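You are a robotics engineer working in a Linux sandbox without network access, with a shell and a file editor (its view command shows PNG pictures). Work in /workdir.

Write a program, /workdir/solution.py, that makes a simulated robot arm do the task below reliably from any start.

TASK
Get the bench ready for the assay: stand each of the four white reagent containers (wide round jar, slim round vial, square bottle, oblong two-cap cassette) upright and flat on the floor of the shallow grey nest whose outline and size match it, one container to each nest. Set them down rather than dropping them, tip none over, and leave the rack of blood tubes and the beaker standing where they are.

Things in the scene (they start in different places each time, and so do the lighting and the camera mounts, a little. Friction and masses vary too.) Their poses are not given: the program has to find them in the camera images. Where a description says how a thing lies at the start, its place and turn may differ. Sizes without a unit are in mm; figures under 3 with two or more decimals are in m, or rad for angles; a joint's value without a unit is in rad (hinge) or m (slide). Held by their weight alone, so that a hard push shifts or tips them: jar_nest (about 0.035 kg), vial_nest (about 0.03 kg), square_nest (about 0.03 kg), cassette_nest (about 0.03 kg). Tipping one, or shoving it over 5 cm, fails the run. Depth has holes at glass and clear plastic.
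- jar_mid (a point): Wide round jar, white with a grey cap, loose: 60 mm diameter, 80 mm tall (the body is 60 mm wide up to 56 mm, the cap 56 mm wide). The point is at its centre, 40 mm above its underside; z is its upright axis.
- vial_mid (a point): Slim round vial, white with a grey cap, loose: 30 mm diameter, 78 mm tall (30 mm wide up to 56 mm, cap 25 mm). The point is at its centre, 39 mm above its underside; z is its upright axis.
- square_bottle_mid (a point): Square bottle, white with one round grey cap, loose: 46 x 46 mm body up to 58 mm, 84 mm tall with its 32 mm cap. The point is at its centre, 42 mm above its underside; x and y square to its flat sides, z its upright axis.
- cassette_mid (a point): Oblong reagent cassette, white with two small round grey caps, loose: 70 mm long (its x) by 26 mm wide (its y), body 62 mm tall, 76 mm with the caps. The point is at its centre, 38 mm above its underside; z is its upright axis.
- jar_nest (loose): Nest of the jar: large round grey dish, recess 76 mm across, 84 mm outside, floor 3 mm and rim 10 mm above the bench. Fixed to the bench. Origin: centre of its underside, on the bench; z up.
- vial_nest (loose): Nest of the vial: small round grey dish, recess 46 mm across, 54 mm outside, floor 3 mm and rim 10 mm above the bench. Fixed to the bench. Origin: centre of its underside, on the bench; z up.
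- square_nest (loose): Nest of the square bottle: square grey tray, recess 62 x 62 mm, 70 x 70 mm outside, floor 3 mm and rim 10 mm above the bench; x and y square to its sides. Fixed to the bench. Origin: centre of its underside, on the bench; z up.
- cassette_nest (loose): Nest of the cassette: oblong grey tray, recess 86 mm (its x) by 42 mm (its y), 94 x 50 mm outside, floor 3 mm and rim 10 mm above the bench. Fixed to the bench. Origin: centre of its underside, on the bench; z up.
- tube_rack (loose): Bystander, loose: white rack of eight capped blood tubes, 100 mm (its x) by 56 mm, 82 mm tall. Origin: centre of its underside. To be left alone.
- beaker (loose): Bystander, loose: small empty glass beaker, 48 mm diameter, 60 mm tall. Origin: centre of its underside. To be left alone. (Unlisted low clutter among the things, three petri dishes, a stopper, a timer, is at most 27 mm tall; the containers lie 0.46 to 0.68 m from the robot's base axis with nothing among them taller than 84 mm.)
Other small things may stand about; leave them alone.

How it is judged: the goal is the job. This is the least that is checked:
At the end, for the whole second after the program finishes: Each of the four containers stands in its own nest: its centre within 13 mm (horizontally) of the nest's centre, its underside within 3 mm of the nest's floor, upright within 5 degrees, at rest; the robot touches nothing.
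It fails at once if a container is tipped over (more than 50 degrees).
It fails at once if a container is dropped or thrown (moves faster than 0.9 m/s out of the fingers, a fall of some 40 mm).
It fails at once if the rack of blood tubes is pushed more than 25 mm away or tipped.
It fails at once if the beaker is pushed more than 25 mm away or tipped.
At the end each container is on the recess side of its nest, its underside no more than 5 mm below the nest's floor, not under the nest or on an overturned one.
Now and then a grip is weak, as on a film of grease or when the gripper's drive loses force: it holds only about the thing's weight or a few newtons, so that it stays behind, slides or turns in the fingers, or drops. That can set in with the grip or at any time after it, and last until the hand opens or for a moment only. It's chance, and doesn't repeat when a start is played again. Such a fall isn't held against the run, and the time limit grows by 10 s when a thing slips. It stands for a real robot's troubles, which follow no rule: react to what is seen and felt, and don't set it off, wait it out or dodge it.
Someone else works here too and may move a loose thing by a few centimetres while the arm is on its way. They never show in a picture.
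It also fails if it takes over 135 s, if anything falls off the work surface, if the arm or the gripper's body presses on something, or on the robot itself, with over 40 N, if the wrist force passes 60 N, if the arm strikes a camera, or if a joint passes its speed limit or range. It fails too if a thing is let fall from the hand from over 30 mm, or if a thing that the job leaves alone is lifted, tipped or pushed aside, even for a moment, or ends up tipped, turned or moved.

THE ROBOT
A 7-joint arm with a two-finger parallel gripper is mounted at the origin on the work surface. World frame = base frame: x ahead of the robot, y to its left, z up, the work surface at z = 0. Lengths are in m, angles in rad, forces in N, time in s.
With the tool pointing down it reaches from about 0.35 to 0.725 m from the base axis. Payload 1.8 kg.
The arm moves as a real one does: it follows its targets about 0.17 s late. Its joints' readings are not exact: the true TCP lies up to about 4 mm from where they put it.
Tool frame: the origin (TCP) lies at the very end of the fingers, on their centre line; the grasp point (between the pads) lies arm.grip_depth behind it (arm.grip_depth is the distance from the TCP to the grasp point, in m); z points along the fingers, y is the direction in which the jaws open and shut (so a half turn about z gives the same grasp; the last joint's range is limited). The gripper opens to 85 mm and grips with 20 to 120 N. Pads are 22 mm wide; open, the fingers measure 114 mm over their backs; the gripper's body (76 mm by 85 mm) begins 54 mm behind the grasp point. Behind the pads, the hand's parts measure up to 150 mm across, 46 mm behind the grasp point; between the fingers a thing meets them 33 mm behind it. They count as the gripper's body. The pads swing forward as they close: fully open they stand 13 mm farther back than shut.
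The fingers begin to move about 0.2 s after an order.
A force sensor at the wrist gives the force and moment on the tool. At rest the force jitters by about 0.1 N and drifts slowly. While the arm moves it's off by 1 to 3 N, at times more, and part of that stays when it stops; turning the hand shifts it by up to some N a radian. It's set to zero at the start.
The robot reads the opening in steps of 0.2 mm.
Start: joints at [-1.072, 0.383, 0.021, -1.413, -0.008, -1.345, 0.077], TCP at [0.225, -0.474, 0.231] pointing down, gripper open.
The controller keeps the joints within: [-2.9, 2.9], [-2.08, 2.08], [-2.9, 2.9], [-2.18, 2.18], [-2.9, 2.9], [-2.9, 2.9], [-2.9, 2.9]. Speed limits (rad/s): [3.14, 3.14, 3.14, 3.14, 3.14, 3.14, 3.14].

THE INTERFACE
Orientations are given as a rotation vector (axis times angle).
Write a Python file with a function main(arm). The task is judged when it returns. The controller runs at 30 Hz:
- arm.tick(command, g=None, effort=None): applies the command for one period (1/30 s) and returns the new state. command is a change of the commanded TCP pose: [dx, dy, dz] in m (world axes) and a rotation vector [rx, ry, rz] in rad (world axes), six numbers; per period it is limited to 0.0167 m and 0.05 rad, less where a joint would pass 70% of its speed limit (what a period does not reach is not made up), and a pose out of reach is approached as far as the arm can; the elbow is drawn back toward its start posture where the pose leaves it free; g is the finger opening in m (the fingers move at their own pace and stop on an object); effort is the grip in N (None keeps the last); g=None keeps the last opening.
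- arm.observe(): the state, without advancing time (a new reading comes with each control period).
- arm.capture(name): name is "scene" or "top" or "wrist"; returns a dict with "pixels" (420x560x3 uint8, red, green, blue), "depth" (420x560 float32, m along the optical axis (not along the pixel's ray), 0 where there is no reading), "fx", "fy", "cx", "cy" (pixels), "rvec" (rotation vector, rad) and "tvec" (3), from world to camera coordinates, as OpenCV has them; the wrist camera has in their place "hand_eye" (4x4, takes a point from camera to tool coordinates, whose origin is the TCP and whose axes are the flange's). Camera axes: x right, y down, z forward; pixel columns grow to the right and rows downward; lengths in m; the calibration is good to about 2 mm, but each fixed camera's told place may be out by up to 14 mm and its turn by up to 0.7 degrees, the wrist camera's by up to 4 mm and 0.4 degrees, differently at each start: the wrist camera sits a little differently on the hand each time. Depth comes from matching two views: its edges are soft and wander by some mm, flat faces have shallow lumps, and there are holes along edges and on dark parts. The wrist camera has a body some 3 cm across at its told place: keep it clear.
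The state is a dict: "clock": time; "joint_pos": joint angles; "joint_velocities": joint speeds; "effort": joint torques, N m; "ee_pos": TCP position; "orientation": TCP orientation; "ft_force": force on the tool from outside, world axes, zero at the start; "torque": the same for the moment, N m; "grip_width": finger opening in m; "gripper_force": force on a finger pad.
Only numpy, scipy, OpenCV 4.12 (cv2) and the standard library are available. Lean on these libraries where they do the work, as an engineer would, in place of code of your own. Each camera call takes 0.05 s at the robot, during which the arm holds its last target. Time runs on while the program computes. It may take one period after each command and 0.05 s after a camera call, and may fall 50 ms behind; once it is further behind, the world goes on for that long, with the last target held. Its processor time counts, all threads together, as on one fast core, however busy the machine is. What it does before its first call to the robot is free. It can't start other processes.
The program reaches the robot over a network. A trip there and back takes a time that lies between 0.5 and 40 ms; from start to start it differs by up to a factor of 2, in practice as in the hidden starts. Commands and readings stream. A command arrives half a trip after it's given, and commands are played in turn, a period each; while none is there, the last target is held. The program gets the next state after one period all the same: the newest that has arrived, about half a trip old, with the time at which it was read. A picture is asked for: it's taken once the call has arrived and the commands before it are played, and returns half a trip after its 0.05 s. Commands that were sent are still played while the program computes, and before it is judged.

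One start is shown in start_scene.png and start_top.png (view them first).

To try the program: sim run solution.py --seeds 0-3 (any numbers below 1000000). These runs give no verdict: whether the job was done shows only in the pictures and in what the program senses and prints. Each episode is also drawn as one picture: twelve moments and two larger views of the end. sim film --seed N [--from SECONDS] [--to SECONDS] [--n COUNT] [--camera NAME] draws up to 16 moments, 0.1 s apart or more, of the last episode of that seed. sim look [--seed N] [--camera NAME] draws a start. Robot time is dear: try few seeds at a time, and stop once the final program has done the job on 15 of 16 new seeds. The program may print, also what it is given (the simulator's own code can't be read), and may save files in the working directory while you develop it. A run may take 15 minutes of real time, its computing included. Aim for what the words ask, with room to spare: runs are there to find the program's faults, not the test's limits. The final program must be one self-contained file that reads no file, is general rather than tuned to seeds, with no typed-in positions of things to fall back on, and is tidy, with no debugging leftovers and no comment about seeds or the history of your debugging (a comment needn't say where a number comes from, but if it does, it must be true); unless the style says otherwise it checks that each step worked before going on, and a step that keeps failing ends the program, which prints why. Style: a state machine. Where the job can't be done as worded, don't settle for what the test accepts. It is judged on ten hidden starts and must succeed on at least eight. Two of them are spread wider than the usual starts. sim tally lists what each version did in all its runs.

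View /workdir/start_scene.png

View /workdir/start_top.png

```bash
cd /workdir; ls -la; sim --help; sim run --help; sim look --help; sim film --help; nproc; python3 -V
```

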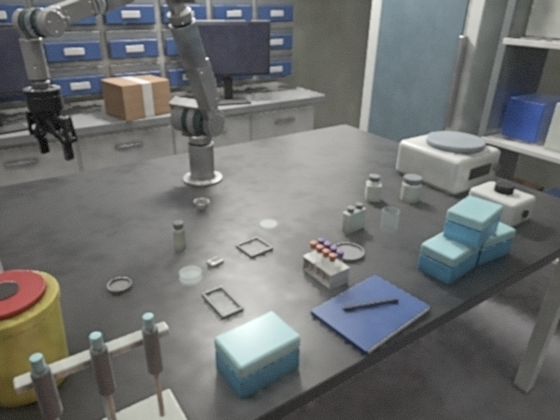

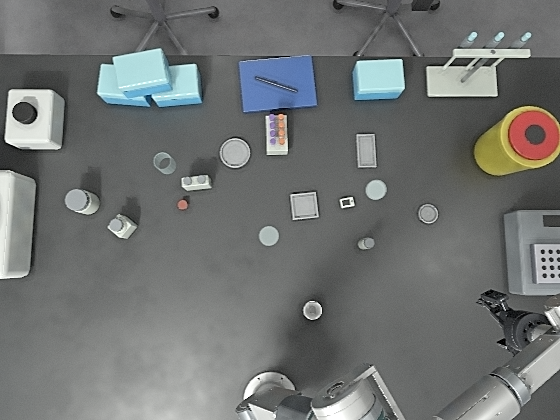

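```text
total 656
drwxr-xr-x  3 agent agent   4096 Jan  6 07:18 .
drwxr-xr-x 23 root  root    4096 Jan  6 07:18 ..
drwxr-xr-x  2 agent agent   4096 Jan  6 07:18 pics
-rw-r--r--  1 agent agent 323074 Jan  1  1970 start_scene.png
-rw-r--r--  1 agent agent 331847 Jan  1  1970 start_top.png
usage: sim [-h] {run,look,film,tally} ...

positional arguments:
  {run,look,film,tally}

options:
  -h, --help            show this help message and exit
usage: sim run [-h] [--seeds SEEDS] [--film] program

positional arguments:
  program

options:
  -h, --help     show this help message and exit
  --seeds SEEDS
  --film
usage: sim look [-h] [--seed SEED] [--camera CAMERA]

options:
  -h, --help       show this help message and exit
  --seed SEED
  --camera CAMERA
usage: sim film [-h] [--seed SEED] [--from START] [--to STOP] [--n N]
                [--camera CAMERA]

options:
  -h, --help       show this help message and exit
  --seed SEED
  --from START
  --to STOP
  --n N
  --camera CAMERA
4
Python 3.13.15
```

```bash
cd /workdir; for s in 1 2 3 4 5 6; do sim look --seed $s --camera top; done; sim look --seed 1 --camera wrist; ls pics; python3 -c "import matplotlib; print(1)"
```

```bash
cd /workdir; mkdir -p data; cat > probe.py <<'E'
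import numpy as np, pickle, time
def main(arm):
    s=arm.observe(); print(s, arm.grip_depth, [a for a in dir(arm)])
    d={'s':s}
    for n in ['top','scene','wrist']:
        c=arm.capture(n); d[n]=c
        print(n,{k:v for k,v in c.items() if k not in('pixels','depth')})
    pickle.dump(d,open('/workdir/data/p_%d.pkl'%int(time.time()*10),'wb'))
E
sim run probe.py --seeds 0; ls data
```

```text
picture: /workdir/pics/look_1.png
picture: /workdir/pics/look_2.png
picture: /workdir/pics/look_3.png
picture: /workdir/pics/look_4.png
picture: /workdir/pics/look_5.png
picture: /workdir/pics/look_6.png
picture: /workdir/pics/look_7.png
look_1.png
look_2.png
look_3.png
look_4.png
look_5.png
look_6.png
look_7.png
Traceback (most recent call last):
  File "<string>", line 1, in <module>
    import matplotlib; print(1)
    ^^^^^^^^^^^^^^^^^
ModuleNotFoundError: No module named 'matplotlib'
```

```text
seed 0: ran (1.45 s)
  peaks (forces smoothed over 0.04 s; joint_speed as a share of its limit): {'wrist_N': 0.65, 'joint_speed': 0.02}
  printed:
    {'clock': 0.0, 'joint_pos': array([-1.07299224,  0.38889111,  0.02587842, -1.41725196,  0.00246429,
           -1.34205335,  0.07441419]), 'joint_velocities': array([-0.00325048,  0.00519071,  0.00037852, -0.00093103,  0.01630592,
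            0.00510062,  0.00027176]), 'effort': array([ -0.13849174, -17.42054963,  -0.72046927,   7.35057855,
            -0.41700198,  -0.08884567,   0.02861311]), 'ee_pos': array([ 0.22954151, -0.47156339,  0.22646469]), 'orientation': array([-2.64699819e+00,  1.66622942e+00,  2.18602406e-05]), 'ft_force': array([0., 0., 0.]), 'torque': array([-0.00287594, -0.00186026, -0.00432586]), 'gripper_force': 0.0, 'grip_width': 0.085337} 0.0187 ['PlanningError', '__class__', '__delattr__', '__dict__', '__dir__', '__doc__', '__eq__', '__format__', '__ge__', '__getattribute__', '__getstate__', '__gt__', '__hash__', '__init__', '__init_subclass__', '__le__', '__lt__', '__module__', '__ne__', '__new__', '__reduce__', '__reduce_ex__', '__repr__', '__setattr__', '__sizeof__', '__str__', '__subclasshook__', '__weakref__', 'capture', 'grip_depth', 'observe', 'tick']
    top {'fx': 430.10417531485905, 'fy': 430.10417531485905, 'cx': 276.23964449946857, 'cy': 206.48889237221192, 'rvec': array([ 2.13873505, -2.16656593,  0.14742174]), 'tvec': array([-0.01358515,  0.51196703,  1.13198966])}
    scene {'fx': 437.3374711679723, 'fy': 437.3374711679723, 'cx': 279.78861365414997, 'cy': 212.61991712819105, 'rvec': array([ 1.87358185,  0.97200876, -0.57730041]), 'tvec': array([-0.28145256, -0.13501285,  1.57899909])}
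    wrist {'fx': 375.39797818439916, 'fy': 375.39797818439916, 'cx': 276.7403664098664, 'cy': 213.4188452139262, 'hand_eye': array([[ 4.45760764e-04, -9.60339288e-01, -2.78833739e-01,
             7.11154303e-02],
           [ 9.99999872e-01,  3.61205399e-04,  3.54623410e-04,
            -1.83200243e-02],
           [-2.39842541e-04, -2.78833862e-01,  9.60339326e-01,
            -1.42538204e-01],
           [ 0.00000000e+00,  0.00000000e+00,  0.00000000e+00,
             1.00000000e+00]])}
1 run
p_17992199467.pkl
```

```bash
cd /workdir; python3 -c "
import cv2,numpy as np,pickle,glob
im=[cv2.imread(f'pics/look_{i}.png') for i in range(1,7)]
print(im[0].shape)
cv2.imwrite('m.png',np.vstack([np.hstack(im[:3]),np.hstack(im[3:])]))
d=pickle.load(open(glob.glob('data/p_*')[0],'rb'))
o=[]
for n in ['top','scene','wrist']:
    c=d[n];z=c['depth'];lo,hi=np.percentile(z[z>0],[2,80])
    v=cv2.applyColorMap(np.clip((z-lo)/(hi-lo)*255,0,255).astype('u1'),cv2.COLORMAP_JET);v[z==0]=0
    o.append(np.vstack([c['pixels'][...,::-1],v]))
cv2.imwrite('m2.png',np.hstack(o))
"; ls pics
```

View /workdir/m.png

View /workdir/m2.png

```text
(420, 560, 3)
look_1.png
look_2.png
look_3.png
look_4.png
look_5.png
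look_6.png
look_7.png
```

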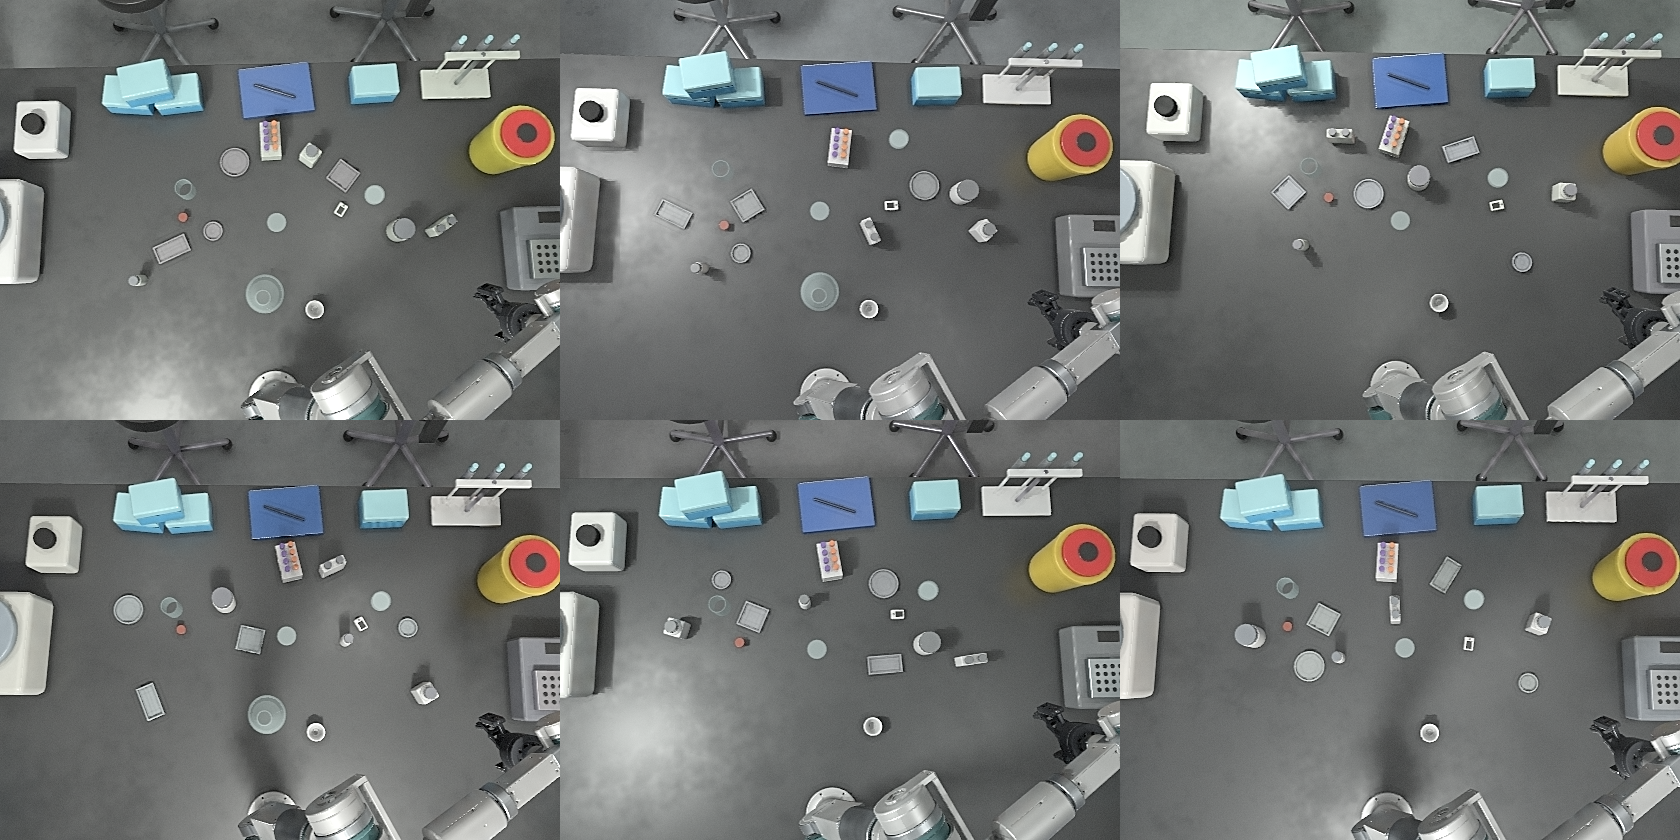

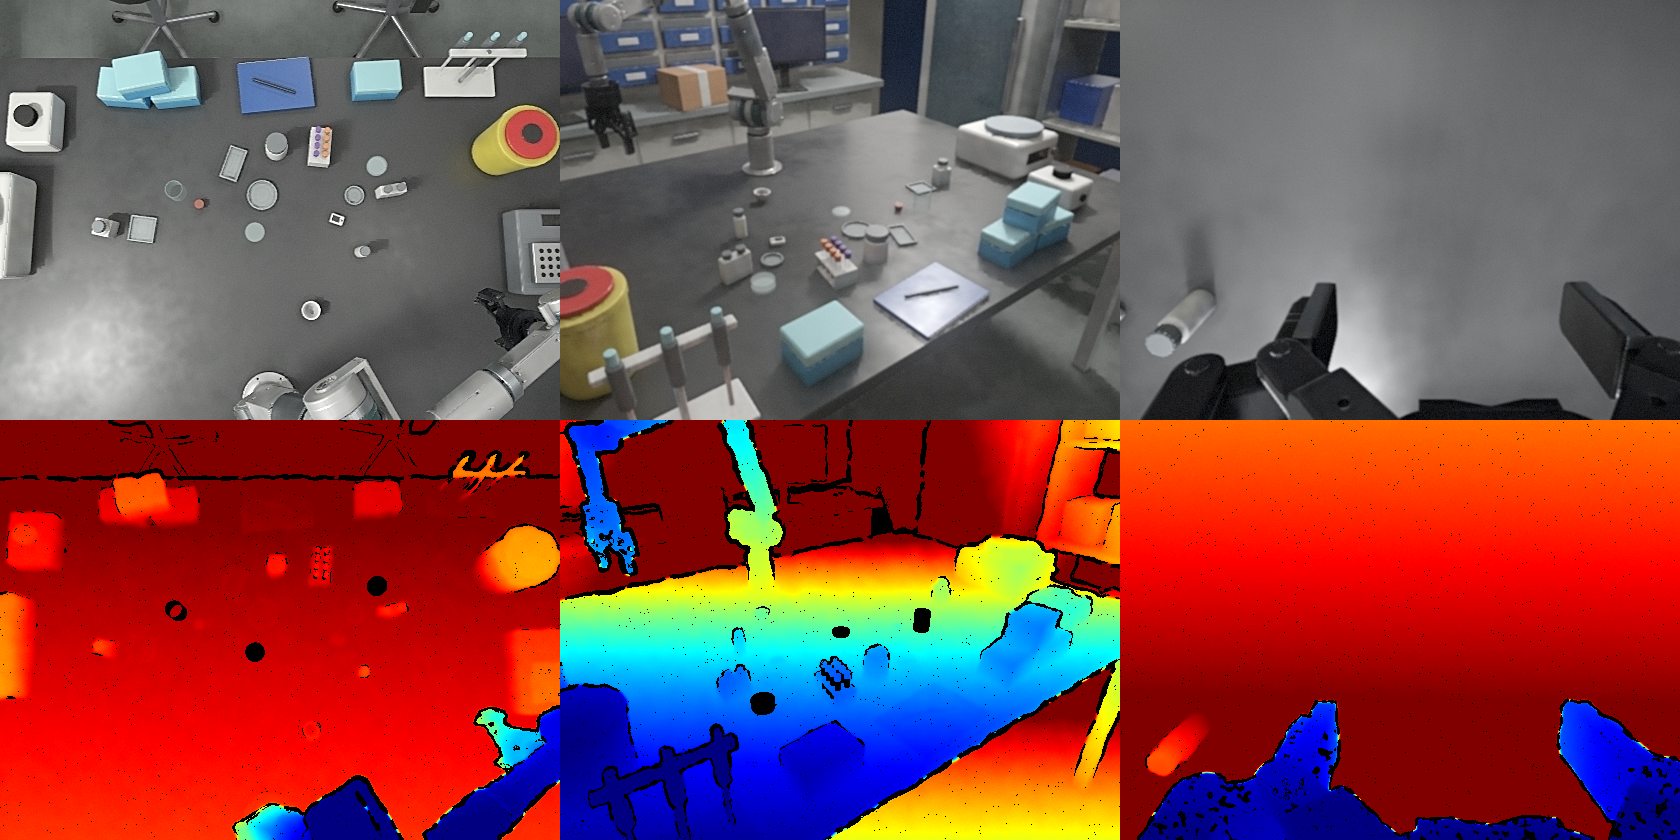

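```bash
cd /workdir; rm data/*; cat > probe.py <<'E'
import numpy as np, pickle, time
from scipy.spatial.transform import Rotation as Rot
def down(y): return Rot.from_euler('z',y)*Rot.from_euler('x',np.pi)
def main(arm):
    s=arm.observe()
    d={'top':[arm.capture('top') for i in range(3)],'scene':[arm.capture('scene')],'w':[],'log':[]}
    P=s['ee_pos'].copy(); R=Rot.from_rotvec(s['orientation'])
    def go(p,y,v=0.25):
        nonlocal P,R
        p=np.array(p); dr=(down(y)*R.inv()).as_rotvec(); dp=p-P
        n=int(max(np.linalg.norm(dp)/v,np.linalg.norm(dr)/0.9)*1.5*30)+4
        u=np.linspace(0,1,n+1); u=3*u**2-2*u**3
        for k in np.diff(u):
            s=arm.tick(np.r_[dp*k,dr*k]); P=P+dp*k; d['log'].append((P,s))
        P=p;R=down(y)
        for i in range(20): s=arm.tick(np.zeros(6)); d['log'].append((P,s))
        print(np.round(p,3),np.round((s['ee_pos']-p)*1e3,1),np.round((Rot.from_rotvec(s['orientation'])*R.inv()).as_rotvec(),4),np.round(s['joint_pos'],2),np.round(s['ft_force'],1))
        return s
    for r,z,angs in [(0.53,0.22,np.arange(-0.8,0.85,0.32)),(0.56,0.13,np.arange(0.8,-0.85,-0.2))]:
      for a in angs:
        s=go([r*np.cos(a),r*np.sin(a),z],a)
        d['w'].append((s,arm.capture('wrist')))
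    pickle.dump(d,open('/workdir/data/p_%d.pkl'%int(time.time()*10),'wb'))
E
sim run probe.py --seeds 0-2; ls data
```

```text
seed 0: ran (26.17 s)
  peaks (forces smoothed over 0.04 s; joint_speed as a share of its limit): {'wrist_N': 1.92, 'joint_speed': 0.13}
  printed:
    [ 0.369 -0.38   0.22 ] [-4.4 -2.8  4.8] [-0.0136  0.0036 -0.0037] [-0.81  0.38  0.1  -1.44 -0.05 -1.32  0.11] [-0.1  0.3 -0.4]
    [ 0.47  -0.245  0.22 ] [-4.4 -2.8  4.8] [-0.0139 -0.0005 -0.0037] [-0.52  0.37  0.15 -1.45 -0.07 -1.32  0.12] [-0.6  0.2 -0.4]
    [ 0.523 -0.084  0.22 ] [-4.2 -2.9  4.8] [-0.013  -0.0052 -0.0038] [-0.21  0.36  0.17 -1.46 -0.08 -1.32  0.13] [-0.8 -0.2 -0.3]
    [0.523 0.084 0.22 ] [-4.1 -2.9  4.8] [-0.0107 -0.0091 -0.0038] [ 0.1   0.36  0.18 -1.46 -0.08 -1.32  0.14] [-1.  -0.4 -0.4]
    [0.47  0.245 0.22 ] [-4.  -2.9  4.8] [-0.0072 -0.012  -0.0038] [ 0.42  0.36  0.19 -1.47 -0.08 -1.32  0.14] [-1.3 -0.9 -0.1]
    [0.369 0.38  0.22 ] [-3.9 -2.8  4.8] [-0.0031 -0.0137 -0.0039] [ 0.74  0.36  0.19 -1.47 -0.08 -1.32  0.15] [-1.4 -1.4 -0.3]
    [0.39  0.402 0.13 ] [-4.5 -3.   4.4] [-0.0037 -0.0131 -0.0032] [ 0.8   0.5   0.12 -1.51 -0.08 -1.13  0.13] [-1.3 -1.3 -0.3]
    [0.462 0.316 0.13 ] [-4.8 -2.   4.8] [-0.0057 -0.012  -0.002 ] [ 0.66  0.51  0.03 -1.49 -0.03 -1.13  0.09] [-1.3 -1.  -0.2]
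    [0.516 0.218 0.13 ] [-4.1 -2.3  4.5] [-0.0078 -0.0109 -0.0031] [ 0.49  0.52 -0.03 -1.48  0.   -1.13  0.07] [-1.1 -0.7 -0.2]
    [0.549 0.111 0.13 ] [-4.1 -2.2  4.6] [-0.0099 -0.009  -0.0028] [ 0.31  0.53 -0.06 -1.47  0.02 -1.13  0.05] [-1.1 -0.6 -0.3]
    [0.56 0.   0.13] [-4.  -2.1  4.5] [-0.0116 -0.0063 -0.0025] [ 0.12  0.53 -0.07 -1.47  0.03 -1.14  0.05] [-1.1 -0.3 -0.1]
    [ 0.549 -0.111  0.13 ] [-3.7 -2.1  4.4] [-0.0127 -0.0039 -0.0025] [-0.08  0.54 -0.08 -1.46  0.03 -1.14  0.04] [-0.8 -0.1 -0.2]
    [ 0.516 -0.218  0.13 ] [-3.5 -2.3  4.4] [-0.0134 -0.0016 -0.0024] [-0.28  0.54 -0.08 -1.46  0.03 -1.14  0.04] [-0.4  0.4 -0.3]
    [ 0.462 -0.316  0.13 ] [-3.4 -2.4  4.3] [-0.0135  0.001  -0.0024] [-0.48  0.54 -0.09 -1.46  0.04 -1.14  0.04] [-0.4  0.3 -0.1]
    [ 0.39  -0.402  0.13 ] [-3.4 -2.6  4.3] [-0.013   0.0037 -0.0024] [-0.68  0.54 -0.09 -1.45  0.04 -1.14  0.03] [-0.4  0.5 -0.3]
seed 1: ran (26.17 s)
  peaks (forces smoothed over 0.04 s; joint_speed as a share of its limit): {'wrist_N': 1.92, 'joint_speed': 0.13}
  printed:
    [ 0.369 -0.38   0.22 ] [-4.4 -2.8  4.8] [-0.0136  0.0036 -0.0037] [-0.81  0.38  0.1  -1.44 -0.05 -1.32  0.11] [ 0.6  0.4 -0.3]
    [ 0.47  -0.245  0.22 ] [-4.5 -2.8  4.8] [-0.0138 -0.0003 -0.0037] [-0.52  0.37  0.15 -1.45 -0.07 -1.32  0.12] [ 0.8  1.  -0.5]
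    [ 0.523 -0.084  0.22 ] [-4.2 -2.9  4.8] [-0.013  -0.0053 -0.0038] [-0.21  0.36  0.17 -1.46 -0.08 -1.32  0.13] [ 0.6  1.  -0.4]
    [0.523 0.084 0.22 ] [-4.1 -2.9  4.8] [-0.0107 -0.0091 -0.0038] [ 0.1   0.36  0.18 -1.46 -0.08 -1.32  0.14] [ 0.5  1.2 -0.3]
    [0.47  0.245 0.22 ] [-4.  -2.9  4.8] [-0.0072 -0.0121 -0.0038] [ 0.42  0.36  0.19 -1.47 -0.08 -1.32  0.14] [ 0.5  1.7 -0.3]
    [0.369 0.38  0.22 ] [-3.9 -2.8  4.8] [-0.0031 -0.0137 -0.0039] [ 0.74  0.36  0.19 -1.47 -0.08 -1.32  0.15] [ 0.4  1.7 -0.3]
    [0.39  0.402 0.13 ] [-4.5 -3.   4.4] [-0.0037 -0.0131 -0.0032] [ 0.8   0.5   0.12 -1.51 -0.08 -1.13  0.13] [0.2 1.9 0.1]
    [0.462 0.316 0.13 ] [-4.8 -2.   4.8] [-0.0057 -0.012  -0.0019] [ 0.66  0.51  0.03 -1.49 -0.03 -1.13  0.09] [ 0.6  1.7 -0.1]
    [0.516 0.218 0.13 ] [-4.1 -2.3  4.5] [-0.0078 -0.0109 -0.0031] [ 0.49  0.52 -0.03 -1.48  0.   -1.13  0.07] [ 0.6  1.5 -0.4]
    [0.549 0.111 0.13 ] [-4.1 -2.2  4.6] [-0.0099 -0.009  -0.0028] [ 0.31  0.53 -0.06 -1.47  0.02 -1.13  0.05] [ 0.7  1.4 -0.3]
    [0.56 0.   0.13] [-4.  -2.1  4.5] [-0.0116 -0.0062 -0.0025] [ 0.12  0.53 -0.07 -1.47  0.03 -1.14  0.05] [ 0.8  1.1 -0.2]
    [ 0.549 -0.111  0.13 ] [-3.7 -2.1  4.4] [-0.0127 -0.004  -0.0025] [-0.08  0.54 -0.08 -1.46  0.03 -1.14  0.04] [ 0.7  1.1 -0.3]
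    [ 0.516 -0.218  0.13 ] [-3.5 -2.3  4.4] [-0.0134 -0.0016 -0.0024] [-0.28  0.54 -0.08 -1.46  0.03 -1.14  0.04] [ 0.9  1.  -0.2]
    [ 0.462 -0.316  0.13 ] [-3.4 -2.4  4.3] [-0.0135  0.001  -0.0024] [-0.48  0.54 -0.09 -1.46  0.04 -1.14  0.04] [ 0.7  0.6 -0.1]
    [ 0.39  -0.402  0.13 ] [-3.4 -2.6  4.3] [-0.013   0.0037 -0.0024] [-0.68  0.54 -0.09 -1.45  0.04 -1.14  0.03] [ 0.6  0.6 -0.3]
seed 2: ran (26.17 s)
  peaks (forces smoothed over 0.04 s; joint_speed as a share of its limit): {'wrist_N': 1.92, 'joint_speed': 0.13}; upsets: ['jar was moved 19 mm at 22.2 s']
  printed:
    [ 0.369 -0.38   0.22 ] [-4.4 -2.8  4.8] [-0.0136  0.0036 -0.0038] [-0.81  0.38  0.1  -1.44 -0.05 -1.32  0.11] [ 0.2  0.3 -0.4]
    [ 0.47  -0.245  0.22 ] [-4.5 -2.8  4.8] [-0.0139 -0.0003 -0.0037] [-0.52  0.37  0.15 -1.45 -0.07 -1.32  0.12] [ 0.4  0.2 -0. ]
    [ 0.523 -0.084  0.22 ] [-4.2 -2.9  4.8] [-0.013  -0.0053 -0.0038] [-0.21  0.36  0.17 -1.46 -0.08 -1.32  0.13] [ 0.4  0.4 -0.1]
    [0.523 0.084 0.22 ] [-4.1 -2.9  4.8] [-0.0107 -0.0091 -0.0038] [ 0.1   0.36  0.18 -1.46 -0.08 -1.32  0.14] [ 0.2  0.5 -0.2]
    [0.47  0.245 0.22 ] [-4.  -2.9  4.8] [-0.0072 -0.012  -0.0038] [ 0.42  0.36  0.19 -1.47 -0.08 -1.32  0.14] [ 0.2  0.6 -0.2]
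    [0.369 0.38  0.22 ] [-3.9 -2.8  4.8] [-0.0031 -0.0137 -0.0039] [ 0.74  0.36  0.19 -1.47 -0.08 -1.32  0.15] [ 0.1  0.5 -0.2]
    [0.39  0.402 0.13 ] [-4.5 -3.   4.4] [-0.0037 -0.0131 -0.0032] [ 0.8   0.5   0.12 -1.51 -0.08 -1.13  0.13] [ 0.   0.5 -0. ]
    [0.462 0.316 0.13 ] [-4.8 -2.   4.8] [-0.0057 -0.012  -0.0019] [ 0.66  0.51  0.03 -1.49 -0.03 -1.13  0.09] [ 0.2  0.5 -0.2]
    [0.516 0.218 0.13 ] [-4.1 -2.3  4.5] [-0.0078 -0.0109 -0.0031] [ 0.49  0.52 -0.03 -1.48  0.   -1.13  0.07] [ 0.3  0.6 -0.1]
    [0.549 0.111 0.13 ] [-4.1 -2.2  4.6] [-0.0099 -0.009  -0.0028] [ 0.31  0.53 -0.06 -1.47  0.02 -1.13  0.05] [ 0.2  0.7 -0.4]
    [0.56 0.   0.13] [-4.  -2.1  4.5] [-0.0116 -0.0063 -0.0025] [ 0.12  0.53 -0.07 -1.47  0.03 -1.14  0.05] [ 0.4  0.5 -0.3]
    [ 0.549 -0.111  0.13 ] [-3.7 -2.1  4.4] [-0.0127 -0.0039 -0.0025] [-0.08  0.54 -0.08 -1.46  0.03 -1.14  0.04] [ 0.3  0.5 -0.4]
    [ 0.516 -0.218  0.13 ] [-3.5 -2.3  4.4] [-0.0134 -0.0016 -0.0025] [-0.28  0.54 -0.08 -1.46  0.03 -1.14  0.04] [ 0.3  0.3 -0.2]
    [ 0.462 -0.316  0.13 ] [-3.4 -2.4  4.3] [-0.0135  0.001  -0.0024] [-0.48  0.54 -0.09 -1.46  0.04 -1.14  0.04] [ 0.3  0.3 -0. ]
    [ 0.39  -0.402  0.13 ] [-3.4 -2.6  4.3] [-0.013   0.0037 -0.0024] [-0.68  0.54 -0.09 -1.45  0.04 -1.14  0.03] [ 0.2  0.3 -0.2]
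seed 0 drawn, picture: /workdir/pics/film_4_0.png
seed 1 drawn, picture: /workdir/pics/film_4_1.png
seed 2 drawn, picture: /workdir/pics/film_4_2.png
3 run
p_17992200081.pkl
p_17992200083.pkl
p_17992200119.pkl
```

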